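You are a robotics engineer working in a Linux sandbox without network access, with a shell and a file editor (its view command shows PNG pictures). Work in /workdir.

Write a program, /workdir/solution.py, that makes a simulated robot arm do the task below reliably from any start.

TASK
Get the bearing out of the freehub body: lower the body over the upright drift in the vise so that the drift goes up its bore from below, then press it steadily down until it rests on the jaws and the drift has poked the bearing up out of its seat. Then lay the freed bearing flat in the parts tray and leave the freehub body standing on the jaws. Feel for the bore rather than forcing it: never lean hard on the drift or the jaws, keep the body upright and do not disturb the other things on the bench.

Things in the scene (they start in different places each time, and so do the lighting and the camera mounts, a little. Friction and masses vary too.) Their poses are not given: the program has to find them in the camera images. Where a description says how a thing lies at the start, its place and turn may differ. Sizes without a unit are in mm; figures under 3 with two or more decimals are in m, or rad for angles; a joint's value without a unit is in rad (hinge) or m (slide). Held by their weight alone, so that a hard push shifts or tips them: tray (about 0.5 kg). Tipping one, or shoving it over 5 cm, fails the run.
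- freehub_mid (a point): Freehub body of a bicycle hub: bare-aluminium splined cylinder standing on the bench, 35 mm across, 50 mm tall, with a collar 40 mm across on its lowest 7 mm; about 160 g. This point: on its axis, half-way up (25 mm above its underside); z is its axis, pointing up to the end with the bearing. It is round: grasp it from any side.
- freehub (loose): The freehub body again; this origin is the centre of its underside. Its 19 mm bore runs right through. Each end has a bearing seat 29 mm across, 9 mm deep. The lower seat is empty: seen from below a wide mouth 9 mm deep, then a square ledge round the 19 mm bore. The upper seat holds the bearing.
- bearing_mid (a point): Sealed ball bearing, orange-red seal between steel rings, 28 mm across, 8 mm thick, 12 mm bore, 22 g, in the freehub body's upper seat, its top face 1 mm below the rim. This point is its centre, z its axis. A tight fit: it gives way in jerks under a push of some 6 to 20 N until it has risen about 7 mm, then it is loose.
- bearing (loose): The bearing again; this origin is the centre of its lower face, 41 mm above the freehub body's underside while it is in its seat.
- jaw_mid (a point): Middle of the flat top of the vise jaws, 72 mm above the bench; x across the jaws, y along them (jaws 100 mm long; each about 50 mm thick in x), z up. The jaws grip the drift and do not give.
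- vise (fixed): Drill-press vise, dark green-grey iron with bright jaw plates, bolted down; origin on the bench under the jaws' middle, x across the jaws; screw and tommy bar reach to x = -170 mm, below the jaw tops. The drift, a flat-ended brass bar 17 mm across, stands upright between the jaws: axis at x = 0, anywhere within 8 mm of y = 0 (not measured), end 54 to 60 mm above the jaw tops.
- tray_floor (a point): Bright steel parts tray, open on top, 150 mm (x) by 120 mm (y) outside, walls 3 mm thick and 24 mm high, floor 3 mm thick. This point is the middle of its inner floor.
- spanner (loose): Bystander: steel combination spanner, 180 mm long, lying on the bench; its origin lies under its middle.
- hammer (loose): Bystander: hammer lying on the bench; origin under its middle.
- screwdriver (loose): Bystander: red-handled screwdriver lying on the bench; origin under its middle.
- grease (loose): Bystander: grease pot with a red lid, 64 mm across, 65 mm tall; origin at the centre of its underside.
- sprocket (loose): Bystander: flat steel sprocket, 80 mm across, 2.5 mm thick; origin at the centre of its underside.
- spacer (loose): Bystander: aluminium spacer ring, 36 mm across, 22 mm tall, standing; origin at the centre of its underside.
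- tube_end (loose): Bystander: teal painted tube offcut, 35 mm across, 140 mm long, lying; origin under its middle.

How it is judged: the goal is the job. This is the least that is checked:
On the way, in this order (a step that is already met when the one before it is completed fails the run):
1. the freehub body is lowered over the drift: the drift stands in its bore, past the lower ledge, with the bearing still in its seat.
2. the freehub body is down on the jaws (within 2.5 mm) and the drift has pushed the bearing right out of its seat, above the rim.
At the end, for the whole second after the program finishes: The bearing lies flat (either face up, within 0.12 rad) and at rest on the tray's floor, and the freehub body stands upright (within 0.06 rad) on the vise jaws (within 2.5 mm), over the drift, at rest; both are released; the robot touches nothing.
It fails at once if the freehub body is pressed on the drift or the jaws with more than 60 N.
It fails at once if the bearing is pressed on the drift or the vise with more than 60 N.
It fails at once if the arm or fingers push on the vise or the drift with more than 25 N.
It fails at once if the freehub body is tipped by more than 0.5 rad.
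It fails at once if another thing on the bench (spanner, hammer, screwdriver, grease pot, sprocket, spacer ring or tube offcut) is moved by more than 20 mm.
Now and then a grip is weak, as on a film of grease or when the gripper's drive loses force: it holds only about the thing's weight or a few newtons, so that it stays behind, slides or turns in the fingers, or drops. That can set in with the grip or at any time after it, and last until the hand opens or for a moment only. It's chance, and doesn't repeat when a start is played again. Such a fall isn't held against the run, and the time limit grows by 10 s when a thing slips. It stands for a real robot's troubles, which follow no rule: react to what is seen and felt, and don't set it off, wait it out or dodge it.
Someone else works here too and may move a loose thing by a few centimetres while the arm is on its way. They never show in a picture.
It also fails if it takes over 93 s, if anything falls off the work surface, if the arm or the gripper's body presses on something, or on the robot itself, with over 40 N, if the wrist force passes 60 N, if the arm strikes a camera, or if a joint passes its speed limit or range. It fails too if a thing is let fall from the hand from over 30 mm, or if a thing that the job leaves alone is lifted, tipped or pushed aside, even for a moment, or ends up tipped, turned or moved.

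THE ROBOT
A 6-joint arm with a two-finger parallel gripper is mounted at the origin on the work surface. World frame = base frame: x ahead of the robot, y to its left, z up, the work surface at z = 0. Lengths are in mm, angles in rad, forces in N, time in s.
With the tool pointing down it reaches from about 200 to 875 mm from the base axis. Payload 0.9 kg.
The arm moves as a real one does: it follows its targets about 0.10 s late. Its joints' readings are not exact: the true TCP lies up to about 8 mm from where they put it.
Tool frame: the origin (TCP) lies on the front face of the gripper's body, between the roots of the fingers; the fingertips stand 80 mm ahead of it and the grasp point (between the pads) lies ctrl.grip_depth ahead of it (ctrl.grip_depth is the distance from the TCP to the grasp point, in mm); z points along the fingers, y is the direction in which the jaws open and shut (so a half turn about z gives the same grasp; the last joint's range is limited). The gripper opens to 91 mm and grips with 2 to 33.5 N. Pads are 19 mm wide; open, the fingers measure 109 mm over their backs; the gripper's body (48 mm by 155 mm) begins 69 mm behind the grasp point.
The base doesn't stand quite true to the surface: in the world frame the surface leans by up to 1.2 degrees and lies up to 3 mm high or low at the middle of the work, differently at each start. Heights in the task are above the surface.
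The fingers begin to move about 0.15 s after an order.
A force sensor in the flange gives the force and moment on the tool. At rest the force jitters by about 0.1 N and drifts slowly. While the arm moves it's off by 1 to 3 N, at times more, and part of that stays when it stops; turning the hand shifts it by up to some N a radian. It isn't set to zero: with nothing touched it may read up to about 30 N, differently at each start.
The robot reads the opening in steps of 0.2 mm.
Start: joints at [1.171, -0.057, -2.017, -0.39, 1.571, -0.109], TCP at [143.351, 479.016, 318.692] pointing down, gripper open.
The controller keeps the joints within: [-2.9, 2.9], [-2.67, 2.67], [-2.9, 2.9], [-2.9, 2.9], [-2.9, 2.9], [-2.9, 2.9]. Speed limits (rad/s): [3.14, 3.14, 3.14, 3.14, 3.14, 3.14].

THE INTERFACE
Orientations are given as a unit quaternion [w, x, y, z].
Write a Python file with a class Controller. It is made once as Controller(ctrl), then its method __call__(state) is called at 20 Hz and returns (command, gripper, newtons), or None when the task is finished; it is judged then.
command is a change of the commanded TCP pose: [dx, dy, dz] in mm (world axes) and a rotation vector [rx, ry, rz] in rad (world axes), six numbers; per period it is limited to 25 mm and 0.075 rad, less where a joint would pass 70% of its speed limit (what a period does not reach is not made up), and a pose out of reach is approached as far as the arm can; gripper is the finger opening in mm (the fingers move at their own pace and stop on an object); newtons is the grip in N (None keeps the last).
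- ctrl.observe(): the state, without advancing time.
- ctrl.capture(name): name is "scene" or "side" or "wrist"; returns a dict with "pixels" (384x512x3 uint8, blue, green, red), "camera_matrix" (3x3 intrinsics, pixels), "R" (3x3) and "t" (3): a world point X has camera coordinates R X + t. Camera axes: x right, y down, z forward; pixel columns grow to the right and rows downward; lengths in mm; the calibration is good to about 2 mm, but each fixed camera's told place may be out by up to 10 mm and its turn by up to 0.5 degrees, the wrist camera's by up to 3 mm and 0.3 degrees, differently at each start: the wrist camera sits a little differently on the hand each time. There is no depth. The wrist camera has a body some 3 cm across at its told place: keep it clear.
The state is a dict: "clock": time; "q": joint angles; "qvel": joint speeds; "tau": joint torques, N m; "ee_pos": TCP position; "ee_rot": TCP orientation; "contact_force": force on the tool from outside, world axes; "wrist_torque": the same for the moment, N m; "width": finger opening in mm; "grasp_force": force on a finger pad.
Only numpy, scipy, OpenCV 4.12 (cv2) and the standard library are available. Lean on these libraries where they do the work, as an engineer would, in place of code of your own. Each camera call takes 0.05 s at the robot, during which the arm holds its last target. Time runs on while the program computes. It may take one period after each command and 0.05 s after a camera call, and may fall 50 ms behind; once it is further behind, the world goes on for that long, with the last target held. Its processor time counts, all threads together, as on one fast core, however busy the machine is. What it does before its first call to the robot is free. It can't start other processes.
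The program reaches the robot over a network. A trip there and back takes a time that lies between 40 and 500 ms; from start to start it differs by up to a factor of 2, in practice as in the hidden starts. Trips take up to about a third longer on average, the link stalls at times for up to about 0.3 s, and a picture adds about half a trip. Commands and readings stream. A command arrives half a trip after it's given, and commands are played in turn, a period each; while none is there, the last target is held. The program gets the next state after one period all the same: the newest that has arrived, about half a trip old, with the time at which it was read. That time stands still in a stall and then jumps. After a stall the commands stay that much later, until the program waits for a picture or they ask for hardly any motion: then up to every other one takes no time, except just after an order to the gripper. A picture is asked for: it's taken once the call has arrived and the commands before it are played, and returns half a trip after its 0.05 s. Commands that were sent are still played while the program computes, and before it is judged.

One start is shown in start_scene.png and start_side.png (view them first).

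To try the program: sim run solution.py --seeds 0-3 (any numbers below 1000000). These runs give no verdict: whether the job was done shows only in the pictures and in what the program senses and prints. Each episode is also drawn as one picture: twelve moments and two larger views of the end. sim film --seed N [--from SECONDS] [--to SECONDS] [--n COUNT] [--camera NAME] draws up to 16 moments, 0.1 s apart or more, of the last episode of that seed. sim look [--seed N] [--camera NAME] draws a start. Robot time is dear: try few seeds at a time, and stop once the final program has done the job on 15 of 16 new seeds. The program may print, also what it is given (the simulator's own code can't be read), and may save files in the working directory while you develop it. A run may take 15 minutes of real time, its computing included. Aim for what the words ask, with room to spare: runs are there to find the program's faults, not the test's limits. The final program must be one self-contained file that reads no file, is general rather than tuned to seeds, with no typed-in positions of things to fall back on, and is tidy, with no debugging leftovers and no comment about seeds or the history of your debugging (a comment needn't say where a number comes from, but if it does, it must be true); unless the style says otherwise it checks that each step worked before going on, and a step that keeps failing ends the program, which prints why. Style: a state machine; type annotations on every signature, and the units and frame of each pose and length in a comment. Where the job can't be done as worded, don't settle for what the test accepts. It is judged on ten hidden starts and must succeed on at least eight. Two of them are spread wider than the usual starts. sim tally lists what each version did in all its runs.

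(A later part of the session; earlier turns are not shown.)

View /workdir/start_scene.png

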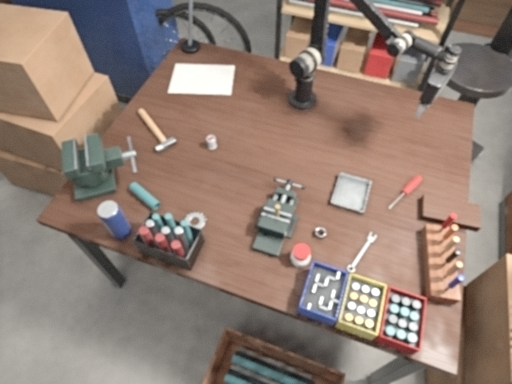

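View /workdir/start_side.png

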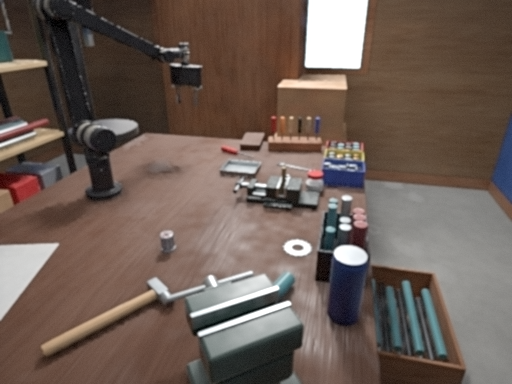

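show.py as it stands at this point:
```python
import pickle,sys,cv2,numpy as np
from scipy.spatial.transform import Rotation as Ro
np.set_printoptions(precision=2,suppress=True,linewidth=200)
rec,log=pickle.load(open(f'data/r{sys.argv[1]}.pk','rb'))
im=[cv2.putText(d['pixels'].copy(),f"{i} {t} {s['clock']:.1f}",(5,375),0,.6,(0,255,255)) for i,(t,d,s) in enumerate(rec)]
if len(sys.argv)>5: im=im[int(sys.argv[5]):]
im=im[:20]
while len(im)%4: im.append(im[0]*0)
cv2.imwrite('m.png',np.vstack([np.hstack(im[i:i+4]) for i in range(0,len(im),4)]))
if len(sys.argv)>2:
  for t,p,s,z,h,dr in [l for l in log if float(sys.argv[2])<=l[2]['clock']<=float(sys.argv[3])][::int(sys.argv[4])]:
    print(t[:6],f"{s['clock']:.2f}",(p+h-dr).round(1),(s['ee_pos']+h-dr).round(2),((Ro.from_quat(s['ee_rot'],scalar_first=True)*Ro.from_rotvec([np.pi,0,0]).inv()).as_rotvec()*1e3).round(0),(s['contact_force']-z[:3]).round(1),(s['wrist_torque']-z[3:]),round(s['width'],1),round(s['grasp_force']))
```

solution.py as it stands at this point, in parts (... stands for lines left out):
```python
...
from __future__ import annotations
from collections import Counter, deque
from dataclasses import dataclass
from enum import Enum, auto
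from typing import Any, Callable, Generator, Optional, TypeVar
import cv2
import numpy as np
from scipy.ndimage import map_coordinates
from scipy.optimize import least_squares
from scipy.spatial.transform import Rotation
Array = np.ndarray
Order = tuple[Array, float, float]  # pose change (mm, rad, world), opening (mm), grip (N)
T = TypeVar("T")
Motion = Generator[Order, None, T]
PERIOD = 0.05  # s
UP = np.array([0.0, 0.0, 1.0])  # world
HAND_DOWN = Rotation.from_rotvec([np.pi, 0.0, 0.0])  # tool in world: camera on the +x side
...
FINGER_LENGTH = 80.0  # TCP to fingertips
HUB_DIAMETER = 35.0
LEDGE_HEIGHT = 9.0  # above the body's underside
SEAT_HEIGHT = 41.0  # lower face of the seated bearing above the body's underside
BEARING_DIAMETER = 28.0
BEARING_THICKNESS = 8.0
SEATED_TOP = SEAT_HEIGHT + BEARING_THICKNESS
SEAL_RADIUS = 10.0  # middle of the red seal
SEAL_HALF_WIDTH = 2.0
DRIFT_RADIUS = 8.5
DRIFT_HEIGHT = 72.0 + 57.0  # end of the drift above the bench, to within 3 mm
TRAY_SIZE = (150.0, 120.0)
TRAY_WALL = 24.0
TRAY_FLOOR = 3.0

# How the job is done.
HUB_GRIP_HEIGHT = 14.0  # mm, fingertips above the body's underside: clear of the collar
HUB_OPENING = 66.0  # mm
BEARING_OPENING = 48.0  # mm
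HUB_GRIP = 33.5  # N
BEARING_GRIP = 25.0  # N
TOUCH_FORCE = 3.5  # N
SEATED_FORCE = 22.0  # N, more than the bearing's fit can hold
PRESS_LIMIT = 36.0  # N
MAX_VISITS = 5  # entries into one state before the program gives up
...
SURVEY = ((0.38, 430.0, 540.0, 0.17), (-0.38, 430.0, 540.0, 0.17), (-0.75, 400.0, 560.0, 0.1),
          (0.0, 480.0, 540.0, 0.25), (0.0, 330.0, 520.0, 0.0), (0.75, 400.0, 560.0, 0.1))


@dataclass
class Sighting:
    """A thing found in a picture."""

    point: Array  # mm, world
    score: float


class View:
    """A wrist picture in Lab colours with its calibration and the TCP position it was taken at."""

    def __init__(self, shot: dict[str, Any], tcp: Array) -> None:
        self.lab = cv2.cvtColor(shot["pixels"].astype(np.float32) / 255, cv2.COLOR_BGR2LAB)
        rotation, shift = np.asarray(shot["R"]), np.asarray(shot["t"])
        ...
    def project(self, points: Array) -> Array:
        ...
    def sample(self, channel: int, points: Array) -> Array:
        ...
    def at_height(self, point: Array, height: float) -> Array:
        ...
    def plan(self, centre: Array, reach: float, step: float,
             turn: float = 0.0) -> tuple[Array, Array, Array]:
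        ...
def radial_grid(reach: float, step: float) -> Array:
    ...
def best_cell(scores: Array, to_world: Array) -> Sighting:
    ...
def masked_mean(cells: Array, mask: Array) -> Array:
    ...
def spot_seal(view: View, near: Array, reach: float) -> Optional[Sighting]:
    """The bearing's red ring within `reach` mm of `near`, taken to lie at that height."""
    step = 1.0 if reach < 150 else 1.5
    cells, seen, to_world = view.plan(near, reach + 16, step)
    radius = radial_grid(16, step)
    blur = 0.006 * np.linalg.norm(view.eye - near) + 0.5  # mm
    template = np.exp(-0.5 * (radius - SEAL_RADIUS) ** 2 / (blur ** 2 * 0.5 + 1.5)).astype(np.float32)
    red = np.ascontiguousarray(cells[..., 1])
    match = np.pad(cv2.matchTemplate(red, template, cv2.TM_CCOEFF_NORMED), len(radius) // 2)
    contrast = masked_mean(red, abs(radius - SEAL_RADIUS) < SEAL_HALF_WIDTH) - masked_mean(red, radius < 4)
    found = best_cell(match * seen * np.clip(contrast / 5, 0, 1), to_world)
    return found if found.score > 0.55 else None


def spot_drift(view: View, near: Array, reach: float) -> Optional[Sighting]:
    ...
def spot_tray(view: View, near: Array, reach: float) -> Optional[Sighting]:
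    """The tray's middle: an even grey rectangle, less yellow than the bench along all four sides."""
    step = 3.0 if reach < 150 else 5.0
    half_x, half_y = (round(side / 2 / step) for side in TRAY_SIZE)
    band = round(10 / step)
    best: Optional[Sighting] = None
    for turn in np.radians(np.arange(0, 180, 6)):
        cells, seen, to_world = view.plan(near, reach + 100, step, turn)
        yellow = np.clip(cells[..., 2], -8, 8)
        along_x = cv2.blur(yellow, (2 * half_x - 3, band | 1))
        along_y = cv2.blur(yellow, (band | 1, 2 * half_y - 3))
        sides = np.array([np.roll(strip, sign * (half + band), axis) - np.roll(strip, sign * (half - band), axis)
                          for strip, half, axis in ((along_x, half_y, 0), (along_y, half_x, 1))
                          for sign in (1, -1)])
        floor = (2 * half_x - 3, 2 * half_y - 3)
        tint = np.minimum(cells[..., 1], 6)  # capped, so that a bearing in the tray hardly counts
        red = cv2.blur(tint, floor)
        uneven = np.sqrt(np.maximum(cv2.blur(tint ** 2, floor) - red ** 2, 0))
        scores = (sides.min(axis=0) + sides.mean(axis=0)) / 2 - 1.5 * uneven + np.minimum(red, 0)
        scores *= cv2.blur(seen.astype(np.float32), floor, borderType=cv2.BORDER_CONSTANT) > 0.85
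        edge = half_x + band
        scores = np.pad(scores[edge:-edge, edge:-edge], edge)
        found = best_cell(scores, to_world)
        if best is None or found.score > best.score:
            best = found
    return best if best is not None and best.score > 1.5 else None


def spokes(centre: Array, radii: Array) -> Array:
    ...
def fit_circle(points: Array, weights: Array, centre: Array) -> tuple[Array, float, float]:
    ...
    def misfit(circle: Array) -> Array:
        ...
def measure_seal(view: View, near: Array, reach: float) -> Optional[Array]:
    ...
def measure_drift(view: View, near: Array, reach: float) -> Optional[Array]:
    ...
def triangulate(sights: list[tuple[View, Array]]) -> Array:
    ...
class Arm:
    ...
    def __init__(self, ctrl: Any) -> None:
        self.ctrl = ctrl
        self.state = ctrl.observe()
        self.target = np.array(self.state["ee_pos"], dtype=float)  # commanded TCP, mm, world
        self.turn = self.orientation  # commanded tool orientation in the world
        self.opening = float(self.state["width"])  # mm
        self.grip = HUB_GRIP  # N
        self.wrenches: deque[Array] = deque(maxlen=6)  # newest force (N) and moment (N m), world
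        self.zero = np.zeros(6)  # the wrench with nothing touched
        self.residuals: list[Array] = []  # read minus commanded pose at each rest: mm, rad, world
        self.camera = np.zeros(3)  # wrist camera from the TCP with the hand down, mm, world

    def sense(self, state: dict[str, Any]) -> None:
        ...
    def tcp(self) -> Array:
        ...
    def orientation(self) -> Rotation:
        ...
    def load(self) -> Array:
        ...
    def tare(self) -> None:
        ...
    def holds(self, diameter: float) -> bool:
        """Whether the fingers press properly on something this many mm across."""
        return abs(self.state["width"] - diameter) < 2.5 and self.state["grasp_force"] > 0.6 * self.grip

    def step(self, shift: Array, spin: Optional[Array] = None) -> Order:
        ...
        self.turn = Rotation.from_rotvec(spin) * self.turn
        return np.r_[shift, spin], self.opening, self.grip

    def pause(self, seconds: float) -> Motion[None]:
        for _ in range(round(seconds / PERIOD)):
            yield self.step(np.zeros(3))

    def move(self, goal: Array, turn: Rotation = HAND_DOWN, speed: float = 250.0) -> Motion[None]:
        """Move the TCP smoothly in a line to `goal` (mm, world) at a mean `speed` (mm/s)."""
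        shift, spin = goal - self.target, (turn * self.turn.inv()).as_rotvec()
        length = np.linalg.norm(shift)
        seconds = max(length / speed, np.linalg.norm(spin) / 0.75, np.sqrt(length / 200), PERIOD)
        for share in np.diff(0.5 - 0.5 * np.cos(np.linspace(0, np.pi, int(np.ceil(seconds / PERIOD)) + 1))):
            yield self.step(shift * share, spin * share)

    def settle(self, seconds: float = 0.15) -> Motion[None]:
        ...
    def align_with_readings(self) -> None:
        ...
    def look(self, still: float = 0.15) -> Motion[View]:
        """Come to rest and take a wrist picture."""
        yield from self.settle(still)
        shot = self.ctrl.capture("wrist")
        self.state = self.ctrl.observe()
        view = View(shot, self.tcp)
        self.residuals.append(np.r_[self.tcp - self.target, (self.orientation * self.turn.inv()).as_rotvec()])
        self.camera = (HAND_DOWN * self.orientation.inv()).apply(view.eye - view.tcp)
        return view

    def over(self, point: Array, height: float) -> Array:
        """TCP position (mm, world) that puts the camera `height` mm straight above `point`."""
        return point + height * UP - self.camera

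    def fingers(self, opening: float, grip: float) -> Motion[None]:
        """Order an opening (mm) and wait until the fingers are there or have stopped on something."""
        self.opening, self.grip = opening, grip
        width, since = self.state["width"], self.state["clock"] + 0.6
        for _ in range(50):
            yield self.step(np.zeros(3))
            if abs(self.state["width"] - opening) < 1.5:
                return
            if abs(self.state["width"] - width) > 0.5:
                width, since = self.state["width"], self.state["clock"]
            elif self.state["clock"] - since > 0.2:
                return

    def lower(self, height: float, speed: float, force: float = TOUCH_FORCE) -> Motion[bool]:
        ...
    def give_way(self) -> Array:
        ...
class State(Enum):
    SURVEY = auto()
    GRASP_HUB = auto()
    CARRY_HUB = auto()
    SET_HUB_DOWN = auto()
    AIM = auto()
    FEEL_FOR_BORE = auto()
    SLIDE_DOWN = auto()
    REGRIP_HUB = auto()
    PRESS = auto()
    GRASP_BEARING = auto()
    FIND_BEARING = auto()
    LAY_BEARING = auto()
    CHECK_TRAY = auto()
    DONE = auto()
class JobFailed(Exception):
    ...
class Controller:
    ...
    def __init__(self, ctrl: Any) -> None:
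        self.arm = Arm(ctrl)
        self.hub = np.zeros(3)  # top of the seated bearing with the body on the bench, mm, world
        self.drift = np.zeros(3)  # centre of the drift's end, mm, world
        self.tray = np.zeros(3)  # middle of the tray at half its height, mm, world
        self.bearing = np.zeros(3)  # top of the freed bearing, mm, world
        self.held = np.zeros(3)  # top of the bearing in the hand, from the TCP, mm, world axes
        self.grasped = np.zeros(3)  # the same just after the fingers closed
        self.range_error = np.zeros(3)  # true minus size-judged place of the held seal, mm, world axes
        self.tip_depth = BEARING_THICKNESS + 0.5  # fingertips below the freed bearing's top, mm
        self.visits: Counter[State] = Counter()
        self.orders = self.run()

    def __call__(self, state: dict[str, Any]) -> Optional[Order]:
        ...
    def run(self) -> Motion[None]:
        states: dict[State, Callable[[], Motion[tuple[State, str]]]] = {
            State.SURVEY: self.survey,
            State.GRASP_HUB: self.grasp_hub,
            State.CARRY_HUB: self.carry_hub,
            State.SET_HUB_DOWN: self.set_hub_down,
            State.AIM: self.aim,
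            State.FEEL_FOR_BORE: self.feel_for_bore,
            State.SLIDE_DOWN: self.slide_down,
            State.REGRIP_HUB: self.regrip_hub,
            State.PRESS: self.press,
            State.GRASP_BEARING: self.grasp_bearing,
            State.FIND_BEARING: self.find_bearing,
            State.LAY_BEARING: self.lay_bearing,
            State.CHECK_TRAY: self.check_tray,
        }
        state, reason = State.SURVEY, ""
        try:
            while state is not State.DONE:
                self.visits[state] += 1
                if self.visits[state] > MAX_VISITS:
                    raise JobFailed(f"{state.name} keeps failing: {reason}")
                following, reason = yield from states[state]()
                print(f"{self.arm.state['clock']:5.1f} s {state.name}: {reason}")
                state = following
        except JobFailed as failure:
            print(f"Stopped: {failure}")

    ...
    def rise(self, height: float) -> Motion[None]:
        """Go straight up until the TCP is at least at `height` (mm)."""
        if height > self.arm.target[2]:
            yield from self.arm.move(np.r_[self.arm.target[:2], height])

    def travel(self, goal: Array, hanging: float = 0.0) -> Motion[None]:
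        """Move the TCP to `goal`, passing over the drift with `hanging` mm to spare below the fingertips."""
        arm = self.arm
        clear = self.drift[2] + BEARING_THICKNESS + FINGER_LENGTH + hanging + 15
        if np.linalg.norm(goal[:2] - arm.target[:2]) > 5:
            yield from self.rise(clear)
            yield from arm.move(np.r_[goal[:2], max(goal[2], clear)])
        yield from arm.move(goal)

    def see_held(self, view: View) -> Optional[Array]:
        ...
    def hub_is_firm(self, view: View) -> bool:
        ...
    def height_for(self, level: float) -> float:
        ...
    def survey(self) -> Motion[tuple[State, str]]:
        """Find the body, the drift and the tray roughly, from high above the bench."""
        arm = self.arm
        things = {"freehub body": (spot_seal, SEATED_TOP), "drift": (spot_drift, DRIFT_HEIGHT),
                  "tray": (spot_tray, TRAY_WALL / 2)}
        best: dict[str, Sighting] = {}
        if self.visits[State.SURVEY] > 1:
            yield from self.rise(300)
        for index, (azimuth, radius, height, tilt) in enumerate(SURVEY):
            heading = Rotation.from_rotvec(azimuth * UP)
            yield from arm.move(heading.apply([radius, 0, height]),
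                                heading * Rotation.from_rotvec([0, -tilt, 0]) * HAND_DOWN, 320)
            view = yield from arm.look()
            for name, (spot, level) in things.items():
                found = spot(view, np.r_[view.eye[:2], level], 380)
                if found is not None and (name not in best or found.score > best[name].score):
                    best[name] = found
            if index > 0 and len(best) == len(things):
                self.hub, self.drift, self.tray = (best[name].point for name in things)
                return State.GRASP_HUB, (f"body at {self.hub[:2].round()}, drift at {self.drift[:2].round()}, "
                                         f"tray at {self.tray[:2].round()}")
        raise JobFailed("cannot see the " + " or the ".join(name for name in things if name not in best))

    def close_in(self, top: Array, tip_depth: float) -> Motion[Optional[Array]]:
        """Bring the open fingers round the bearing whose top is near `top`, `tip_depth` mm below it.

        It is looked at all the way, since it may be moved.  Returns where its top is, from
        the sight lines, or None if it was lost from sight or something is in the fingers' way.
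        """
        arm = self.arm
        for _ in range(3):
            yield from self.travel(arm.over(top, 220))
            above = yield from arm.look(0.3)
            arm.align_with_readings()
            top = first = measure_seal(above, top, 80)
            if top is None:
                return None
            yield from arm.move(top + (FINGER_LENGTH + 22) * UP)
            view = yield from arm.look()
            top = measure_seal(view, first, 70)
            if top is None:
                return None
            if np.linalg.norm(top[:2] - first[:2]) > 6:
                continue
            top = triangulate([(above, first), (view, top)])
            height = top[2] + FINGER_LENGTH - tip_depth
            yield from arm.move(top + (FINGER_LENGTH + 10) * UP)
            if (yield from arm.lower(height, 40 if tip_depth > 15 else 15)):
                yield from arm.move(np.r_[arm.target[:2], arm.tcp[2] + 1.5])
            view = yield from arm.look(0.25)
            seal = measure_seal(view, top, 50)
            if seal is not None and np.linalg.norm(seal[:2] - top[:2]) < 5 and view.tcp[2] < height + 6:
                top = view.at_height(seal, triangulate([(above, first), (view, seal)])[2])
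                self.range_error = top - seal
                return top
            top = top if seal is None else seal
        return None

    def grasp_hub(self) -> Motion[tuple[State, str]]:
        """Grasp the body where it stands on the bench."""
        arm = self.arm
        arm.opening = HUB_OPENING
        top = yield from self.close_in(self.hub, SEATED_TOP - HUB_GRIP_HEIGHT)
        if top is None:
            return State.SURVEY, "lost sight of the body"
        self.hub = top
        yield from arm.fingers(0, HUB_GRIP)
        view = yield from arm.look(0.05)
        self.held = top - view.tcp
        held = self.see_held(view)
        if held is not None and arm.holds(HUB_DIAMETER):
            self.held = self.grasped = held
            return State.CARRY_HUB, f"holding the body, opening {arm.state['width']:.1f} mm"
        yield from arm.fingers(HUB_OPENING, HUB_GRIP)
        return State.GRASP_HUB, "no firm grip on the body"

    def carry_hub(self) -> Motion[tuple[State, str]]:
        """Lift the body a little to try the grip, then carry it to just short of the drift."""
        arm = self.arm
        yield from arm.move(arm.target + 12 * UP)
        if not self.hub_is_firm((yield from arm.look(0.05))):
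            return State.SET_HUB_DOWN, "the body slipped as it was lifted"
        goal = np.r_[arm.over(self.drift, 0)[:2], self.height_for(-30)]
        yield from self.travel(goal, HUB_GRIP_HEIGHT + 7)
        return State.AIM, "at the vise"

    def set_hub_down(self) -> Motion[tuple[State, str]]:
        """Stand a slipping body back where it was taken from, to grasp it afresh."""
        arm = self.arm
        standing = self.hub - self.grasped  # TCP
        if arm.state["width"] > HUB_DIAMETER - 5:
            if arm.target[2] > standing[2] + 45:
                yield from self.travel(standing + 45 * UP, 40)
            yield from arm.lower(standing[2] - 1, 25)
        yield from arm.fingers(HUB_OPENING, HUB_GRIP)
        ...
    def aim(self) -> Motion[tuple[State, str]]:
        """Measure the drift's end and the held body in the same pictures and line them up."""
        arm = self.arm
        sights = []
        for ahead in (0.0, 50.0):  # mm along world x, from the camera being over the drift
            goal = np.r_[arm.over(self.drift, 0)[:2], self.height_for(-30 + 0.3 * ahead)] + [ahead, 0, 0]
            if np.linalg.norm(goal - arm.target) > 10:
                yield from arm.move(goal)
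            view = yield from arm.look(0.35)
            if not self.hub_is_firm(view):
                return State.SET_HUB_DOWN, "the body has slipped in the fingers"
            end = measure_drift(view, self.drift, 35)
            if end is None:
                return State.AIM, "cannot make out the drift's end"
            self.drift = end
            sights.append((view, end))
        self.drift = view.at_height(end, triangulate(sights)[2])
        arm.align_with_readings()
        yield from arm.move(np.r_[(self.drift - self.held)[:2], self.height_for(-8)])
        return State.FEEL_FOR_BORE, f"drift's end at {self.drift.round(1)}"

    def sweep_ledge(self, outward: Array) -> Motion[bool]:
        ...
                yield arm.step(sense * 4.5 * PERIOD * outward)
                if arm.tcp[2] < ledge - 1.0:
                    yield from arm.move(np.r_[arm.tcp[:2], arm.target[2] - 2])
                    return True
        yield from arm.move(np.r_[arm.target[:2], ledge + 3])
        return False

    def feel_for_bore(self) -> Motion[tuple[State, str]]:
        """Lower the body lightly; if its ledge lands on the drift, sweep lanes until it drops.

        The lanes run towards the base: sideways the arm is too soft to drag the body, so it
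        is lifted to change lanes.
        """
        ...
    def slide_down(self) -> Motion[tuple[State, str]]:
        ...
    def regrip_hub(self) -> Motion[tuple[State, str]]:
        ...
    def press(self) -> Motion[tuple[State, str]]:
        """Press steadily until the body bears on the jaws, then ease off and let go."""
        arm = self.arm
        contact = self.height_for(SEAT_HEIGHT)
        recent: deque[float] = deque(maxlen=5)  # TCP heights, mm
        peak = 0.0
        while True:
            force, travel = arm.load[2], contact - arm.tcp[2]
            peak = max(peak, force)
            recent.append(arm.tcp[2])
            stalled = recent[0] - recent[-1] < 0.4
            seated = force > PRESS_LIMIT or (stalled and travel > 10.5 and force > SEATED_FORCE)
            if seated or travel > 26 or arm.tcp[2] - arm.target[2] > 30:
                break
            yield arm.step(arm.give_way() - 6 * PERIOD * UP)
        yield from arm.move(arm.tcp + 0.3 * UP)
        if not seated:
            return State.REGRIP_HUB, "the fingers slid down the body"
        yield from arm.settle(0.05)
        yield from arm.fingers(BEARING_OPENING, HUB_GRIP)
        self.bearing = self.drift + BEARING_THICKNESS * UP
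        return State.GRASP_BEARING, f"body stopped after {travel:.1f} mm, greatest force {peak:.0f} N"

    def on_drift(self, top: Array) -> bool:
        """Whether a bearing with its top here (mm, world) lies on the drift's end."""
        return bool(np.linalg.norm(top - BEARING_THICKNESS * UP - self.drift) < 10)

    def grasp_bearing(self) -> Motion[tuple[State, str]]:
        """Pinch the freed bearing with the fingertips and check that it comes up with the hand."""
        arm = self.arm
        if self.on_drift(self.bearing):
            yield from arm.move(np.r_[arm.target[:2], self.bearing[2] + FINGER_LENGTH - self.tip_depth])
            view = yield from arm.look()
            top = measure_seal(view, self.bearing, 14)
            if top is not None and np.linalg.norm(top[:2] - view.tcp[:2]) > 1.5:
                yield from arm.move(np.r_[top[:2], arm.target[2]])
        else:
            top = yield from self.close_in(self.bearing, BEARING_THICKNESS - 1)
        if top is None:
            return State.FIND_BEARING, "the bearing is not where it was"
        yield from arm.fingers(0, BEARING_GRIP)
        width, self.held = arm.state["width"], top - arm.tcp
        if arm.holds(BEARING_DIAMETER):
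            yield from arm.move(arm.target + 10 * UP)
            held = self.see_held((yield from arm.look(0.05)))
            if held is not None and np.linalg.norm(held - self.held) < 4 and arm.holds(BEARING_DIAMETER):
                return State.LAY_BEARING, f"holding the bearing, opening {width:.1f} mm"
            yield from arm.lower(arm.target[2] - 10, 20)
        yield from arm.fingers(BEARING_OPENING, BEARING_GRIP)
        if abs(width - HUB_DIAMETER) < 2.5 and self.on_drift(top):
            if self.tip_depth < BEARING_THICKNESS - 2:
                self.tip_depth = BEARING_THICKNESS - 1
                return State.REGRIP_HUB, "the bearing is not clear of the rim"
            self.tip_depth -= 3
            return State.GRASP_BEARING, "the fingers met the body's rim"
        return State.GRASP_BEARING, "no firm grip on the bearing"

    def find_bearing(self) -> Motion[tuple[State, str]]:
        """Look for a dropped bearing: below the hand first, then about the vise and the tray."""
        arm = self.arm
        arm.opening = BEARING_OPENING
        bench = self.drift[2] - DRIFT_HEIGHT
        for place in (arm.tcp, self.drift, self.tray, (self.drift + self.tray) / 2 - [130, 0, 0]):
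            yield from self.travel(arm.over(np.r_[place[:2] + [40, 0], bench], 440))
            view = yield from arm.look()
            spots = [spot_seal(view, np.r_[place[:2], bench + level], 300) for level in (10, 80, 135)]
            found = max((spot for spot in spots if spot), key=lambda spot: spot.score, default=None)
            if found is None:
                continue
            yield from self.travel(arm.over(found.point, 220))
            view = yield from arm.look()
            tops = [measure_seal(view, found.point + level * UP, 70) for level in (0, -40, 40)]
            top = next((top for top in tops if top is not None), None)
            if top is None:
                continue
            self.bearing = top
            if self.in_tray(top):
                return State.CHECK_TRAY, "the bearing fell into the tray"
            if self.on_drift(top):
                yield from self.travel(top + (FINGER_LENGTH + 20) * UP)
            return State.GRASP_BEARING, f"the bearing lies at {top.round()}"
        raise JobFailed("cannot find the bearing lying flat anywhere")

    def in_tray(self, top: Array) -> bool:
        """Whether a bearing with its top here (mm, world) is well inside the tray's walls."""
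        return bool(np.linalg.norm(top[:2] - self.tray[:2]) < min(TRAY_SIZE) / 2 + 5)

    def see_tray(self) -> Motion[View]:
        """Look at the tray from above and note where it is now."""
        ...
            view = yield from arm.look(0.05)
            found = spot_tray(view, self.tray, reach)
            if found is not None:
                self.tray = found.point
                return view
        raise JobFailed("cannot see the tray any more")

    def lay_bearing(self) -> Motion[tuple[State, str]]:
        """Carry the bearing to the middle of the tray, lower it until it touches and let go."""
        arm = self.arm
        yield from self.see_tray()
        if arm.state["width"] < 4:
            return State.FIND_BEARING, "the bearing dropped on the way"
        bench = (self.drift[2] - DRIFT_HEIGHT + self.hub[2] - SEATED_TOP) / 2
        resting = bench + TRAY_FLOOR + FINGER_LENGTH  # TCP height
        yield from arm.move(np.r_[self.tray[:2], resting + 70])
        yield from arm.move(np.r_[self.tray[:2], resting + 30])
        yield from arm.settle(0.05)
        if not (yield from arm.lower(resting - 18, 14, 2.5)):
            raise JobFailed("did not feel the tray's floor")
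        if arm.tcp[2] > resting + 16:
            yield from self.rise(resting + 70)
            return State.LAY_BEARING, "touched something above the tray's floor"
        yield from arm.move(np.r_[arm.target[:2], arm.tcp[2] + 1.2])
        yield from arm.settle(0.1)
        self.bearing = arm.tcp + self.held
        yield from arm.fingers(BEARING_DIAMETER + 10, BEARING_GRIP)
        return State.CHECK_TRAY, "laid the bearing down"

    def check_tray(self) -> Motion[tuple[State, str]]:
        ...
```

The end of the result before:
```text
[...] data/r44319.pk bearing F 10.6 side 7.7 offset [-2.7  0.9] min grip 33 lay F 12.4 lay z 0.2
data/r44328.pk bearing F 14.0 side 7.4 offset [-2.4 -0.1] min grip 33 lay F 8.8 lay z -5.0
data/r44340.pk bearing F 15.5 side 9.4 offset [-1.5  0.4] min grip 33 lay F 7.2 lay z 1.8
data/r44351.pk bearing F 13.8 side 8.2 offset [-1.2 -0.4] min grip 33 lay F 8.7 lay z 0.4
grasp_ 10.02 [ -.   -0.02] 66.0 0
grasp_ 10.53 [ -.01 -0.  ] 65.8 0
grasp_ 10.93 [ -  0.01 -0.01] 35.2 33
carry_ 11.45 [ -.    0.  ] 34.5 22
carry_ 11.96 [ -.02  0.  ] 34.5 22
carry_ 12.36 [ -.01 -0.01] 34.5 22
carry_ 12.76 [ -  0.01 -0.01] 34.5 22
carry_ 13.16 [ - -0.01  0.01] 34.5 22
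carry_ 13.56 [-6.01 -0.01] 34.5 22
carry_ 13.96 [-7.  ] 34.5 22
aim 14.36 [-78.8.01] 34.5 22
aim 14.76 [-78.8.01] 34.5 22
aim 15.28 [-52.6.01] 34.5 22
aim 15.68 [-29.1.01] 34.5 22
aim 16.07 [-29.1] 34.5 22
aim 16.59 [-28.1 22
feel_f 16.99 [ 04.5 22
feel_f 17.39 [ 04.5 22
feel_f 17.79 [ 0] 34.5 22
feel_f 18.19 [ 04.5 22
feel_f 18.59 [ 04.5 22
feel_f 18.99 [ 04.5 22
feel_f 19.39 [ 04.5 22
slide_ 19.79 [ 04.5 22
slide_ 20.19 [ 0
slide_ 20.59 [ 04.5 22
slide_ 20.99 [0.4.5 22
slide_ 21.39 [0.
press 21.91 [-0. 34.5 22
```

```bash
cd /workdir; cat > ed.py <<'E'
s=open('/workdir/solution.py').read()
def rep(a,b):
    global s
    assert s.count(a)==1,(s.count(a),a); s=s.replace(a,b)
def between(a,b,new):
    global s
    i=s.index(a);j=s.index(b,i); s=s[:i]+new+s[j:]
def save(): open('/workdir/solution.py','w').write(s)
E
python3 - <<'E'
from ed import *
rep("HUB_OPENING = 66.0","HUB_OPENING = 62.0")
rep("> 0.6 * self.grip","> 0.3 * self.grip")
rep("np.clip(contrast / 5, 0, 1)","np.clip(contrast / 3.5, 0, 1)")
rep('''        self.camera = np.zeros(3)  # wrist camera from the TCP with the hand down, mm, world
''','''        self.camera = np.zeros(3)  # wrist camera, mm, tool frame
        self.yaw = 0.0  # rad about world z by which the hand is turned from HAND_DOWN for close work
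''')
rep('''    @property
    def load(''','''    @property
    def working_turn(self) -> Rotation:
        """Tool orientation in the world for close work."""
        return Rotation.from_rotvec(self.yaw * UP) * HAND_DOWN

    def face(self, yaw: float) -> None:
        """Work at this yaw (rad) or its half turn, whichever has the camera away from the base."""
        self.yaw = (yaw + np.pi / 2) % np.pi - np.pi / 2

    @property
    def load(''')
rep('''turn: Rotation = HAND_DOWN, speed: float = 250.0) -> Motion[None]:
        """Move the TCP smoothly in a line to `goal` (mm, world) at a mean `speed` (mm/s)."""
''','''turn: Optional[Rotation] = None, speed: float = 250.0) -> Motion[None]:
        """Move the TCP smoothly in a line to `goal` (mm, world) at a mean `speed` (mm/s)."""
        turn = self.working_turn if turn is None else turn
''')
rep("(HAND_DOWN * self.orientation.inv()).apply(view.eye","self.orientation.inv().apply(view.eye")
between("    def over(","    def fingers",'''    def over(self, point: Array, height: float, ahead: float = 0.0, aside: float = 0.0) -> Array:
        """TCP position (mm, world) that puts the camera `height` mm above `point`.

        `ahead` and `aside` (mm) shift it along the tool's x and y.
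        """
        return point + height * UP + self.working_turn.apply([ahead, aside, 0.0] - self.camera)

''')
rep('''            yield from self.rise''' + '''(300)''','''            yield from self.rise(300)''')
rep('''            yield from self.rise(clear)
            yield from arm.move(np.r_[goal[:2], max(goal[2], clear)])''','''            yield from self.rise(clear)
            yield from arm.move(np.r_[goal[:2], max(goal[2], clear)])''')
rep('''        """Go straight up until the TCP is at least at `height` (mm)."""
        if height > self.arm.target[2]:
            yield from self.arm.move(np.r_[self.arm.target[:2], height])''','''        """Go straight up, without turning, until the TCP is at least at `height` (mm)."""
        if height > self.arm.target[2]:
            yield from self.arm.move(np.r_[self.arm.target[:2], height], self.arm.turn)''')
# move close_in among the shared pieces
between("    def close_in(","    def grasp_hub","")
rep('''    # States.
''','''    def close_in(self, top: Array, tip_depth: float) -> Motion[Optional[Array]]:
        """Bring the open fingers round the bearing whose top is near `top`, `tip_depth` mm below it.

        It is looked at all the way, since it may be moved.  Returns where its top is, from
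        the sight lines, or None if it stays out of sight or out of the fingers' reach.
        """
        arm = self.arm
        away = top[:2] - self.drift[:2]
        lowest = -np.inf  # TCP height down to which the hand may move without feeling its way
        if np.linalg.norm(away) < 125:
            arm.face(np.arctan2(away[1], away[0]))  # the hand's narrow side towards the drift
            lowest = self.drift[2] + FINGER_LENGTH + 12
        for aside in (0.0, 40.0, -40.0):  # mm; another viewpoint gets round glare
            goal = arm.over(top, 220, aside=aside)
            yield from self.travel(np.r_[goal[:2], max(goal[2], lowest)])
            above = yield from arm.look(0.3)
            arm.align_with_readings()
            first = measure_seal(above, top, 80)
            if first is None:
                continue
            yield from arm.move(np.r_[first[:2], max(first[2] + FINGER_LENGTH + 22, lowest)])
            view = yield from arm.look()
            seal = measure_seal(view, first, 70)
            top = first if seal is None else seal
            if np.linalg.norm(top[:2] - first[:2]) > 6:
                continue
            if seal is not None:
                top = triangulate([(above, first), (view, seal)])
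            height = top[2] + FINGER_LENGTH - tip_depth
            yield from arm.move(np.r_[top[:2], max(top[2] + FINGER_LENGTH + 10, lowest)])
            if (yield from arm.lower(height, 35 if tip_depth > 15 else 20)):
                yield from arm.move(np.r_[arm.target[:2], arm.tcp[2] + 1.5])
            view = yield from arm.look(0.25)
            seal = measure_seal(view, top, 50)
            if seal is not None and np.linalg.norm(seal[:2] - top[:2]) > 5:
                top = seal
            elif seal is None or view.tcp[2] > height + min(6, tip_depth / 2):
                arm.face(arm.yaw + 1.1)  # come at it from another side
            else:
                top = view.at_height(seal, triangulate([(above, first), (view, seal)])[2])
                self.range_error = top - seal
                return top
        return None

    def on_drift(self, top: Array) -> bool:
        """Whether a bearing with its top here (mm, world) lies on the drift's end."""
        return bool(np.linalg.norm(top - BEARING_THICKNESS * UP - self.drift) < 10)

    def in_tray(self, top: Array) -> bool:
        """Whether a bearing with its top here (mm, world) is inside the tray's walls."""
        inside = Rotation.from_rotvec(-self.tray_turn * UP).apply(top - self.tray)
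        return bool(np.all(abs(inside[:2]) < np.array(TRAY_SIZE) / 2 - 6))

    def see_tray(self) -> Motion[View]:
        """Look at the tray from above and note where it is now."""
        arm = self.arm
        for reach, aside in ((90, 0), (150, 60), (150, -60)):  # mm
            yield from self.travel(arm.over(self.tray, 250 + reach, 30, aside))
            view = yield from arm.look(0.05)
            found = spot_tray(view, self.tray, reach)
            if found is not None:
                self.tray, self.tray_turn = found.point, found.turn
                return view
        raise JobFailed("cannot see the tray any more")

    # States.
''')
import ed
i=ed.s.rindex("    def on_drift");j=ed.s.index("    def grasp_bearing");ed.s=ed.s[:i]+ed.s[j:]
i=ed.s.rindex("    def in_tray");j=ed.s.index("    def lay_bearing");ed.s=ed.s[:i]+ed.s[j:]
rep("    score: float\n","    score: float\n    turn: float = 0.0  # rad about world z\n")
rep("            best = found\n    return best","            best = Sighting(found.point, found.score, turn)\n    return best")
rep('''        self.bearing = np.zeros(3)''','''        self.tray_turn = 0.0  # of its long side from world x, rad
        self.bearing = np.zeros(3)''')
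rep('''        for ahead in (0.0, 50.0):  # mm along world x, from the camera being over the drift
            goal = np.r_[arm.over(self.drift, 0)[:2], self.height_for(-30 + 0.3 * ahead)] + [ahead, 0, 0]
''','''        aside = (0, 30, -30)[(self.visits[State.AIM] - 1) % 3]  # mm; another viewpoint on each try
        for ahead, gap in ((0, 30), (50, 15)):  # mm: camera past the drift, body above its end
            goal = np.r_[arm.over(self.drift, 0, ahead, aside)[:2], self.height_for(-gap)]
''')
between("        recent: deque[float]","        yield from arm.settle(0.05)\n        yield from arm.fingers(BEARING_OPENING, HUB_GRIP)\n        self.bearing",'''        # After a fresh grip the body may already be far down, so the travel no longer tells.
        least_travel = -np.inf if self.visits[State.PRESS] > 1 else 10.5  # mm
        recent: deque[float] = deque(maxlen=5)  # TCP heights, mm
        peak = 0.0  # N
        while True:
            force, travel = arm.load[2], contact - arm.tcp[2]
            peak = max(peak, force)
            recent.append(arm.tcp[2])
            seated = recent[0] - recent[-1] < 0.4 and travel > least_travel and force > SEATED_FORCE
            if seated or force > PRESS_LIMIT or travel > 30 or arm.tcp[2] - arm.target[2] > 30:
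                break
            yield arm.step(arm.give_way() - 6 * PERIOD * UP)
        yield from arm.move(arm.tcp + 0.7 * UP)
        if not seated:
            return State.REGRIP_HUB, f"no stop on the jaws after {travel:.1f} mm and {peak:.0f} N"
''')
rep('''        yield from arm.move(np.r_[self.tray[:2], resting + 70])
        yield from arm.move(np.r_[self.tray[:2], resting + 30])
''','''        yield from self.travel(np.r_[self.tray[:2], resting + 60])
        found = spot_tray((yield from arm.look(0.05)), self.tray, 60)
        if found is not None and np.linalg.norm(found.point - self.tray) > 10:
            self.tray, self.tray_turn = found.point, found.turn
        yield from arm.move(np.r_[self.tray[:2], resting + 32])
''')
rep('''            yield from self.rise(resting + 70)
''','')
rep('''            yield from self.travel(arm.over(np.r_[place[:2] + [40, 0], bench], 440))''','''            yield from self.travel(arm.over(np.r_[place[:2], bench], 440, 40))''')
rep('''            yield from self.travel(arm.over(found.point, 220))''','''            yield from self.travel(arm.over(np.r_[found.point[:2], bench], 320))''')
rep('''            if self.in_tray(top):
                return State.CHECK_TRAY''','''            if self.in_tray(top):
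                return State.CHECK_TRAY''')
save()
E
cat >> tail.py <<'E'
FAULT = None
_C2 = Controller
class Controller(_C2):
    t0 = {}
    def __call__(s, st):
        r = super().__call__(st)
        if r is None or not FAULT: return r
        t = s.tag(); s.t0.setdefault(t, st['clock']); c, w, f = r
        for tag, a, b, width, force in FAULT.get(s.id, {}).get('grip', []):
            if tag in s.t0 and a < st['clock'] - s.t0[tag] < b:
                w = w if width is None else width; f = f if force is None else force
        return c, w, f
    def aim(s):
        r = yield from super().aim()
        e = (FAULT or {}).get(s.id, {}).get('aim')
        if e and r[0] is State.FEEL_FOR_BORE: yield from s.arm.move(s.arm.target + e)
        return r
    def survey(s):
        r = yield from super().survey()
        s.arm.yaw = (FAULT or {}).get(s.id, {}).get('yaw', s.arm.yaw)
        return r
E
cat > fault.py <<'E'
FAULT={42250:dict(aim=[2,2,0],grip=[('lay_bearing',1.0,1.6,40,None)]),
44319:dict(yaw=1.2,grip=[('carry_hub',0,.6,37,None),('lay_bearing',.55,1.2,40,None)]),
44053:dict(aim=[0,-2.5,0],grip=[('press',0,3,None,2),('lay_bearing',3.0,3.6,40,None)]),
43070:dict(grip=[('feel_for_bore',2.6,4,37,None),('lay_bearing',0,.5,40,None)])}
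E
cat solution.py tail.py fault.py > inj.py; for s in 10-12 17; do sim run inj.py --seeds $s; done
```

```text
seed 10: ran (38.6 s, 0.35 s of it while the program computed)
  peaks (forces smoothed over 0.04 s; joint_speed as a share of its limit): {'wrist_N': 23.75, 'joint_speed': 0.32}
  printed:
    id 42250
      4.7 s SURVEY: body at [ 436. -206.], drift at [431.  68.], tray at [406. 361.]
     12.0 s GRASP_HUB: holding the body, opening 34.9 mm
     14.8 s CARRY_HUB: at the vise
     18.4 s AIM: drift's end at [431.3  70.1 133.9]
     21.5 s FEEL_FOR_BORE: felt the bore [-3.4 -1.9] mm off
     23.7 s SLIDE_DOWN: the drift stands in the bore, up to the bearing
     28.7 s PRESS: body stopped after 14.8 mm, greatest force 23 N
     31.0 s GRASP_BEARING: holding the bearing, opening 27.1 mm
     33.1 s LAY_BEARING: the bearing dropped on the way
     36.2 s FIND_BEARING: the bearing fell into the tray
     37.2 s CHECK_TRAY: the bearing lies flat, 47 mm from the middle
seed 11: stopped at 93.01 s: out of time (93.01 s, 1.18 s of it while the program computed)
  peaks (forces smoothed over 0.04 s; joint_speed as a share of its limit): {'wrist_N': 30.33, 'joint_speed': 0.47}
  printed:
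    id 44319
      4.2 s SURVEY: body at [ 378. -344.], drift at [597.  30.], tray at [406. 237.]
     11.7 s GRASP_HUB: holding the body, opening 34.7 mm
     12.4 s CARRY_HUB: the body slipped as it was lifted
     13.2 s SET_HUB_DOWN: let go of the body
     19.9 s GRASP_HUB: holding the body, opening 34.7 mm
     23.1 s CARRY_HUB: at the vise
     26.8 s AIM: drift's end at [599.9  28.7 126.2]
     29.5 s FEEL_FOR_BORE: the drift went straight into the bore in lane 0.0 mm
     31.6 s SLIDE_DOWN: the drift stands in the bore, up to the bearing
     36.1 s PRESS: body stopped after 12.8 mm, greatest force 22 N
     38.4 s GRASP_BEARING: holding the bearing, opening 27.1 mm
     40.5 s LAY_BEARING: the bearing dropped on the way
     45.9 s FIND_BEARING: the bearing lies at [518.  62.  34.]
     77.7 s GRASP_BEARING: the bearing is not where it was
     82.0 s FIND_BEARING: the bearing lies at [515.  64.  35.]
seed 12: ran (43.24 s, 0.37 s of it while the program computed)
  peaks (forces smoothed over 0.04 s; joint_speed as a share of its limit): {'wrist_N': 20.76, 'joint_speed': 0.33}
  printed:
    id 44053
      4.4 s SURVEY: body at [ 428. -228.], drift at [642. -19.], tray at [621. 178.]
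     11.3 s GRASP_HUB: holding the body, opening 34.5 mm
     14.1 s CARRY_HUB: at the vise
     17.3 s AIM: drift's end at [638.9 -19.8 137.7]
     22.2 s FEEL_FOR_BORE: felt the bore [-1.5  1.7] mm off
     24.4 s SLIDE_DOWN: the drift stands in the bore, up to the bearing
     30.8 s PRESS: body stopped after 22.4 mm, greatest force 22 N
     33.0 s GRASP_BEARING: holding the bearing, opening 26.9 mm
     40.0 s LAY_BEARING: laid the bearing down
     41.9 s CHECK_TRAY: the bearing lies flat, 24 mm from the middle
seed 10 drawn, picture: /workdir/pics/film_30_10.png
seed 11 drawn, picture: /workdir/pics/film_30_11.png
seed 12 drawn, picture: /workdir/pics/film_30_12.png
3 run
seed 17: ran (60.57 s, 0.48 s of it while the program computed)
  peaks (forces smoothed over 0.04 s; joint_speed as a share of its limit): {'wrist_N': 37.04, 'joint_speed': 0.32}
  printed:
    id 43070
      4.7 s SURVEY: body at [ 545. -336.], drift at [ 590. -158.], tray at [378. 248.]
     11.7 s GRASP_HUB: holding the body, opening 35.2 mm
     14.3 s CARRY_HUB: at the vise
     16.9 s AIM: drift's end at [ 590.1 -157.   134.7]
     19.4 s FEEL_FOR_BORE: the drift went straight into the bore in lane 0.0 mm
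     20.9 s SLIDE_DOWN: the body slipped in the fingers on the drift
     22.4 s REGRIP_HUB: holding the body again
     27.3 s PRESS: no stop on the jaws after 0.7 mm and 36 N
     29.2 s REGRIP_HUB: holding the body again
     36.0 s PRESS: body stopped after 23.5 mm, greatest force 22 N
     38.3 s GRASP_BEARING: holding the bearing, opening 26.9 mm
     40.9 s LAY_BEARING: the bearing dropped on the way
     47.2 s FIND_BEARING: the bearing lies at [ 590. -156.  142.]
     49.4 s GRASP_BEARING: holding the bearing, opening 26.9 mm
     57.3 s LAY_BEARING: laid the bearing down
     59.2 s CHECK_TRAY: the bearing lies flat, 23 mm from the middle
seed 17 drawn, picture: /workdir/pics/film_31_17.png
1 run
```

```bash
cd /workdir; python3 show.py 43070 19.4 30 4 >o2.txt; cat o2.txt | head -60; python3 - <<'E'
import pickle,cv2,numpy as np
from solution import *
ims=[]
for id in (44053,43070):
    rec,log=pickle.load(open(f'data/r{id}.pk','rb'))
    for t,d,s in rec:
        if t=='lay_bearing' and s['ee_pos'][2]<200:
            v=View(d,s['ee_pos']);print(s['ee_pos'],spot_tray(v,np.r_[s['ee_pos'][:2],12],60));ims.append(d['pixels'])
cv2.imwrite('m2.png',np.hstack(ims))
E
sim film --seed 11 --from 38 --to 80 --camera wrist
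```

View /workdir/pics/film_30_11.png

View /workdir/m2.png

```text
slide_ 19.43 [ 0.   0.  32.1] [-0.01  0.02 33.07] [0. 0. 0.] [ 0.7 -0.3  0.4] [-0.03  0.05  0.04] 35.2 33
slide_ 19.63 [ 0.   0.  28.5] [ 0.08 -0.01 30.99] [-0. -0.  0.] [ 1.1 -0.8  0.6] [-0.03  0.03  0.03] 35.2 33
slide_ 19.83 [ 0.   0.  24.9] [ 0.63 -0.21 28.57] [-1. -3.  0.] [0.1 0.2 1.7] [-0.    0.02  0.02] 37.0 0
slide_ 20.03 [ 0.   0.  21.3] [ 0.31 -0.12 24.36] [-1. -1.  0.] [-0.4  0.1  2.3] [ 0.01  0.01 -0.  ] 37.0 0
slide_ 20.23 [ 0.   0.  17.7] [ 0.15 -0.07 20.39] [-0. -1. -0.] [0.5 0.4 2.4] [ 0.03  0.02 -0.01] 37.0 0
slide_ 20.43 [ 0.   0.  14.1] [ 0.08 -0.04 16.62] [-0. -0. -0.] [1.  0.2 2.6] [0.01 0.05 0.01] 37.0 0
slide_ 20.63 [ 0.   0.  11.9] [ 0.76 -0.25 14.55] [-1. -3.  1.] [1.3 0.4 3.5] [-0.    0.01  0.04] 37.0 0
regrip 20.94 [0.1 2.4 7.7] [-0.06  2.32  7.31] [ 0.  1. -1.] [1.1 0.7 2.8] [-0.05  0.05  0.02] 37.0 0
regrip 21.14 [-0.1  2.3  7.3] [0.01 2.29 7.39] [0. 0. 0.] [1.  0.3 2.9] [0.04 0.09 0.05] 36.8 0
regrip 21.34 [-0.1  2.3  7.3] [0.01 2.17 7.42] [-0. -0.  0.] [ 1.  -0.1  2.6] [-0.02  0.06  0.04] 46.7 0
regrip 21.54 [0. 0. 8.] [-0.02 -0.28  9.99] [-0. -1.  0.] [ 0.8 -0.4  2.9] [-0.01  0.04  0.03] 48.0 0
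regrip 21.74 [0. 0. 8.] [-0.09 -0.25  7.92] [ 0.  0. -0.] [ 0.3 -0.1  2.4] [-0.03  0.05  0.04] 48.0 0
regrip 21.94 [0. 0. 8.] [-0.07 -0.26  7.93] [-0.  0. -0.] [-0.3  0.3  0.2] [-0.02 -0.   -0.01] 48.0 0
regrip 22.14 [0. 0. 8.] [-0.06 -0.25  7.94] [ 0.  0. -0.] [-0.4 -0.  -0.1] [ 0.04 -0.01 -0.03] 34.9 34
regrip 22.34 [0. 0. 8.] [-0.07 -0.25  7.93] [ 0.  0. -0.] [-0.3  0.6 -0. ] [ 0.   -0.02 -0.03] 34.9 33
press 22.54 [0.  0.  7.1] [-0.01 -0.27  7.92] [-0. -0. -0.] [-0.9  0.1  0.5] [ 0.03  0.06 -0.  ] 34.9 33
press 22.74 [0.  0.  5.9] [ 0.46 -0.44  7.9 ] [-1. -3. -0.] [-1.2  0.6  3.4] [ 0.05  0.15 -0.01] 34.9 34
press 22.94 [-0.1  0.   4.7] [ 0.76 -0.54  7.82] [-1. -4. -0.] [-4.7  1.7  8.2] [ 0.3   0.78 -0.01] 34.9 34
press 23.14 [-0.9  0.3  3.5] [ 0.71 -0.49  7.78] [-2. -6. -0.] [-6.8  1.6 12. ] [ 0.45  1.24 -0.02] 34.9 34
press 23.34 [-2.2  0.8  2.3] [ 0.54 -0.41  7.72] [-3. -9.  0.] [-7.6  2.3 15.3] [ 0.52  1.41 -0.01] 34.9 34
press 23.54 [-3.4  1.2  1.1] [ 0.23 -0.3   7.73] [ -5. -13.   0.] [-5.3  1.6 14.9] [0.39 0.98 0.01] 34.9 34
press 23.74 [-4.2  1.6 -0.1] [-0.03 -0.18  7.72] [ -6. -16.   0.] [-3.1  0.7 15.9] [0.35 0.73 0.01] 34.9 34
press 23.94 [-4.9  1.9 -1.3] [-0.23 -0.1   7.7 ] [ -7. -18.   1.] [-3.6  0.8 17.2] [0.39 0.76 0.  ] 34.9 34
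press 24.14 [-5.6  2.3 -2.5] [-0.42 -0.01  7.68] [ -8. -21.   1.] [-4.2  0.7 19.4] [0.44 0.93 0.01] 34.9 34
press 24.34 [-6.5  2.7 -3.7] [-0.66  0.12  7.65] [ -9. -25.   1.] [-4.9  1.1 21.2] [0.42 0.97 0.02] 34.9 34
press 24.54 [-7.4  3.1 -4.9] [-0.89  0.23  7.65] [-10. -28.   1.] [-4.4  0.8 21.7] [0.4  0.85 0.01] 34.9 34
press 24.74 [-8.2  3.5 -6.1] [-1.02  0.31  7.64] [-11. -30.   1.] [-4.7  1.4 23.2] [0.44 1.07 0.02] 34.9 34
press 24.94 [-9.3  3.9 -7.3] [-1.26  0.41  7.63] [-12. -33.   1.] [-3.4  0.4 22.8] [0.35 0.8  0.02] 34.9 34
press 25.14 [-9.9  4.2 -8.5] [-1.53  0.53  7.65] [-13. -35.   1.] [-1.9  0.6 22.3] [0.26 0.51 0.01] 34.9 34
press 25.34 [-10.2   4.4  -9.7] [-1.72  0.63  7.66] [-14. -38.   1.] [-1.5  0.1 22.2] [0.21 0.39 0.02] 34.9 34
press 25.54 [-10.5   4.5 -10.9] [-1.88  0.71  7.66] [-14. -40.   0.] [-0.6  0.7 21.9] [0.2  0.36 0.02] 34.9 34
press 25.74 [-10.9   4.7 -12.1] [-1.93  0.74  7.59] [-15. -42.   1.] [-4.1  0.9 25.2] [0.41 0.82 0.  ] 34.9 34
press 25.94 [-11.7   5.1 -13.3] [-2.05  0.79  7.54] [-16. -44.   1.] [-5.8  1.5 28.3] [0.52 1.08 0.01] 34.9 34
press 26.14 [-12.8   5.6 -14.5] [-2.22  0.85  7.47] [-17. -47.   1.] [-6.9  1.3 31.3] [0.6  1.27 0.02] 34.9 34
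press 26.34 [-14.    6.2 -15.7] [-2.51  0.96  7.45] [-18. -50.   0.] [-4.8  0.7 31.4] [0.52 0.95 0.02] 34.9 34
press 26.54 [-14.8   6.6 -16.9] [-2.77  1.07  7.44] [-19. -53.   0.] [-4.3  0.6 32.6] [0.48 0.78 0.03] 34.9 34
press 26.74 [-15.5   7.1 -18.1] [-2.96  1.08  7.37] [-20. -56.  -0.] [-4.2  0.7 34.4] [0.48 0.75 0.02] 34.9 34
press 26.94 [-16.2   7.5 -19.3] [-3.11  1.16  7.32] [-20. -58.  -0.] [-4.3  0.9 36.7] [0.5  0.89 0.07] 34.9 34
press 27.14 [-9.7  4.3 -5.6] [-3.12  1.15  7.48] [-20. -56.  -1.] [ 2.6 -1.2 25.4] [ 0.03 -0.37  0.02] 34.9 34
press 27.34 [-3.1  1.2  8. ] [-2.78  0.63  7.77] [ -6. -18.  -3.] [ 1.9 -0.5  4.9] [-0.04 -0.44  0.02] 34.9 34
regrip 27.54 [-2.8  0.6  7.8] [-2.02  0.52  8.11] [-1. -4. -2.] [ 6.9 -1.6 -1.5] [-0.38 -1.21  0.01] 34.9 33
regrip 27.74 [-2.8  0.6  7.8] [-2.99  1.32  6.58] [1. 2. 0.] [0.7 0.4 0.8] [0.   0.   0.02] 44.4 0
regrip 27.94 [0. 0. 8.] [-3.02  1.3   6.44] [1. 2. 1.] [ 0.9 -0.1  0.4] [-0.03  0.03  0.02] 48.0 0
regrip 28.14 [0. 0. 8.] [-0.72  0.42  7.22] [1. 1. 0.] [-0.2  0.5  0.2] [-0.02 -0.02 -0.02] 48.0 0
regrip 28.34 [0. 0. 8.] [-0.23  0.05  7.76] [0. 0. 0.] [-0.6 -0.  -0.4] [ 0.02 -0.02 -0.03] 48.0 0
regrip 28.54 [0. 0. 8.] [-0.07 -0.06  7.93] [0. 0. 0.] [-0.8  0.3 -0.5] [ 0.01 -0.03 -0.02] 48.0 0
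regrip 28.74 [0. 0. 8.] [-0.01 -0.1   7.97] [ 0.  0. -0.] [0.2 0.4 0.3] [-0.03  0.01 -0.02] 48.0 0
regrip 28.94 [0. 0. 8.] [-0.02 -0.2   7.98] [ 0.  0. -0.] [0.3 0.4 0.3] [0.08 0.01 0.01] 34.9 34
regrip 29.14 [0. 0. 8.] [-0.02 -0.21  7.98] [-0.  0. -0.] [ 0.8 -0.2  0.3] [-0.    0.04  0.03] 34.9 33
press 29.34 [0.  0.  7.1] [ 0.   -0.22  7.97] [-0.  0. -0.] [0.3 0.2 2.1] [0.02 0.11 0.03] 34.9 34
press 29.54 [0.  0.  5.9] [ 0.49 -0.39  7.93] [-1. -2.  1.] [0.2 0.2 4.5] [0.09 0.19 0.03] 34.9 34
press 29.74 [-0.1  0.   4.7] [ 1.04 -0.59  7.87] [-2. -5.  1.] [-0.4 -0.4  7.4] [0.12 0.32 0.05] 34.9 34
press 29.94 [-0.3  0.1  3.5] [ 1.4  -0.66  7.46] [-2. -6. -2.] [-1.1  0.4  6.8] [0.26 0.36 0.  ] 34.9 34
[615.89833291 178.97770378 151.4957653 ] None
[382.28866716 247.21605449 147.81950748] Sighting(point=array([400.25291184, 258.49816037,  12.        ]), score=2.657334089279175, turn=np.float64(1.9896753472735358))
picture: /workdir/pics/part_0_11.png
```

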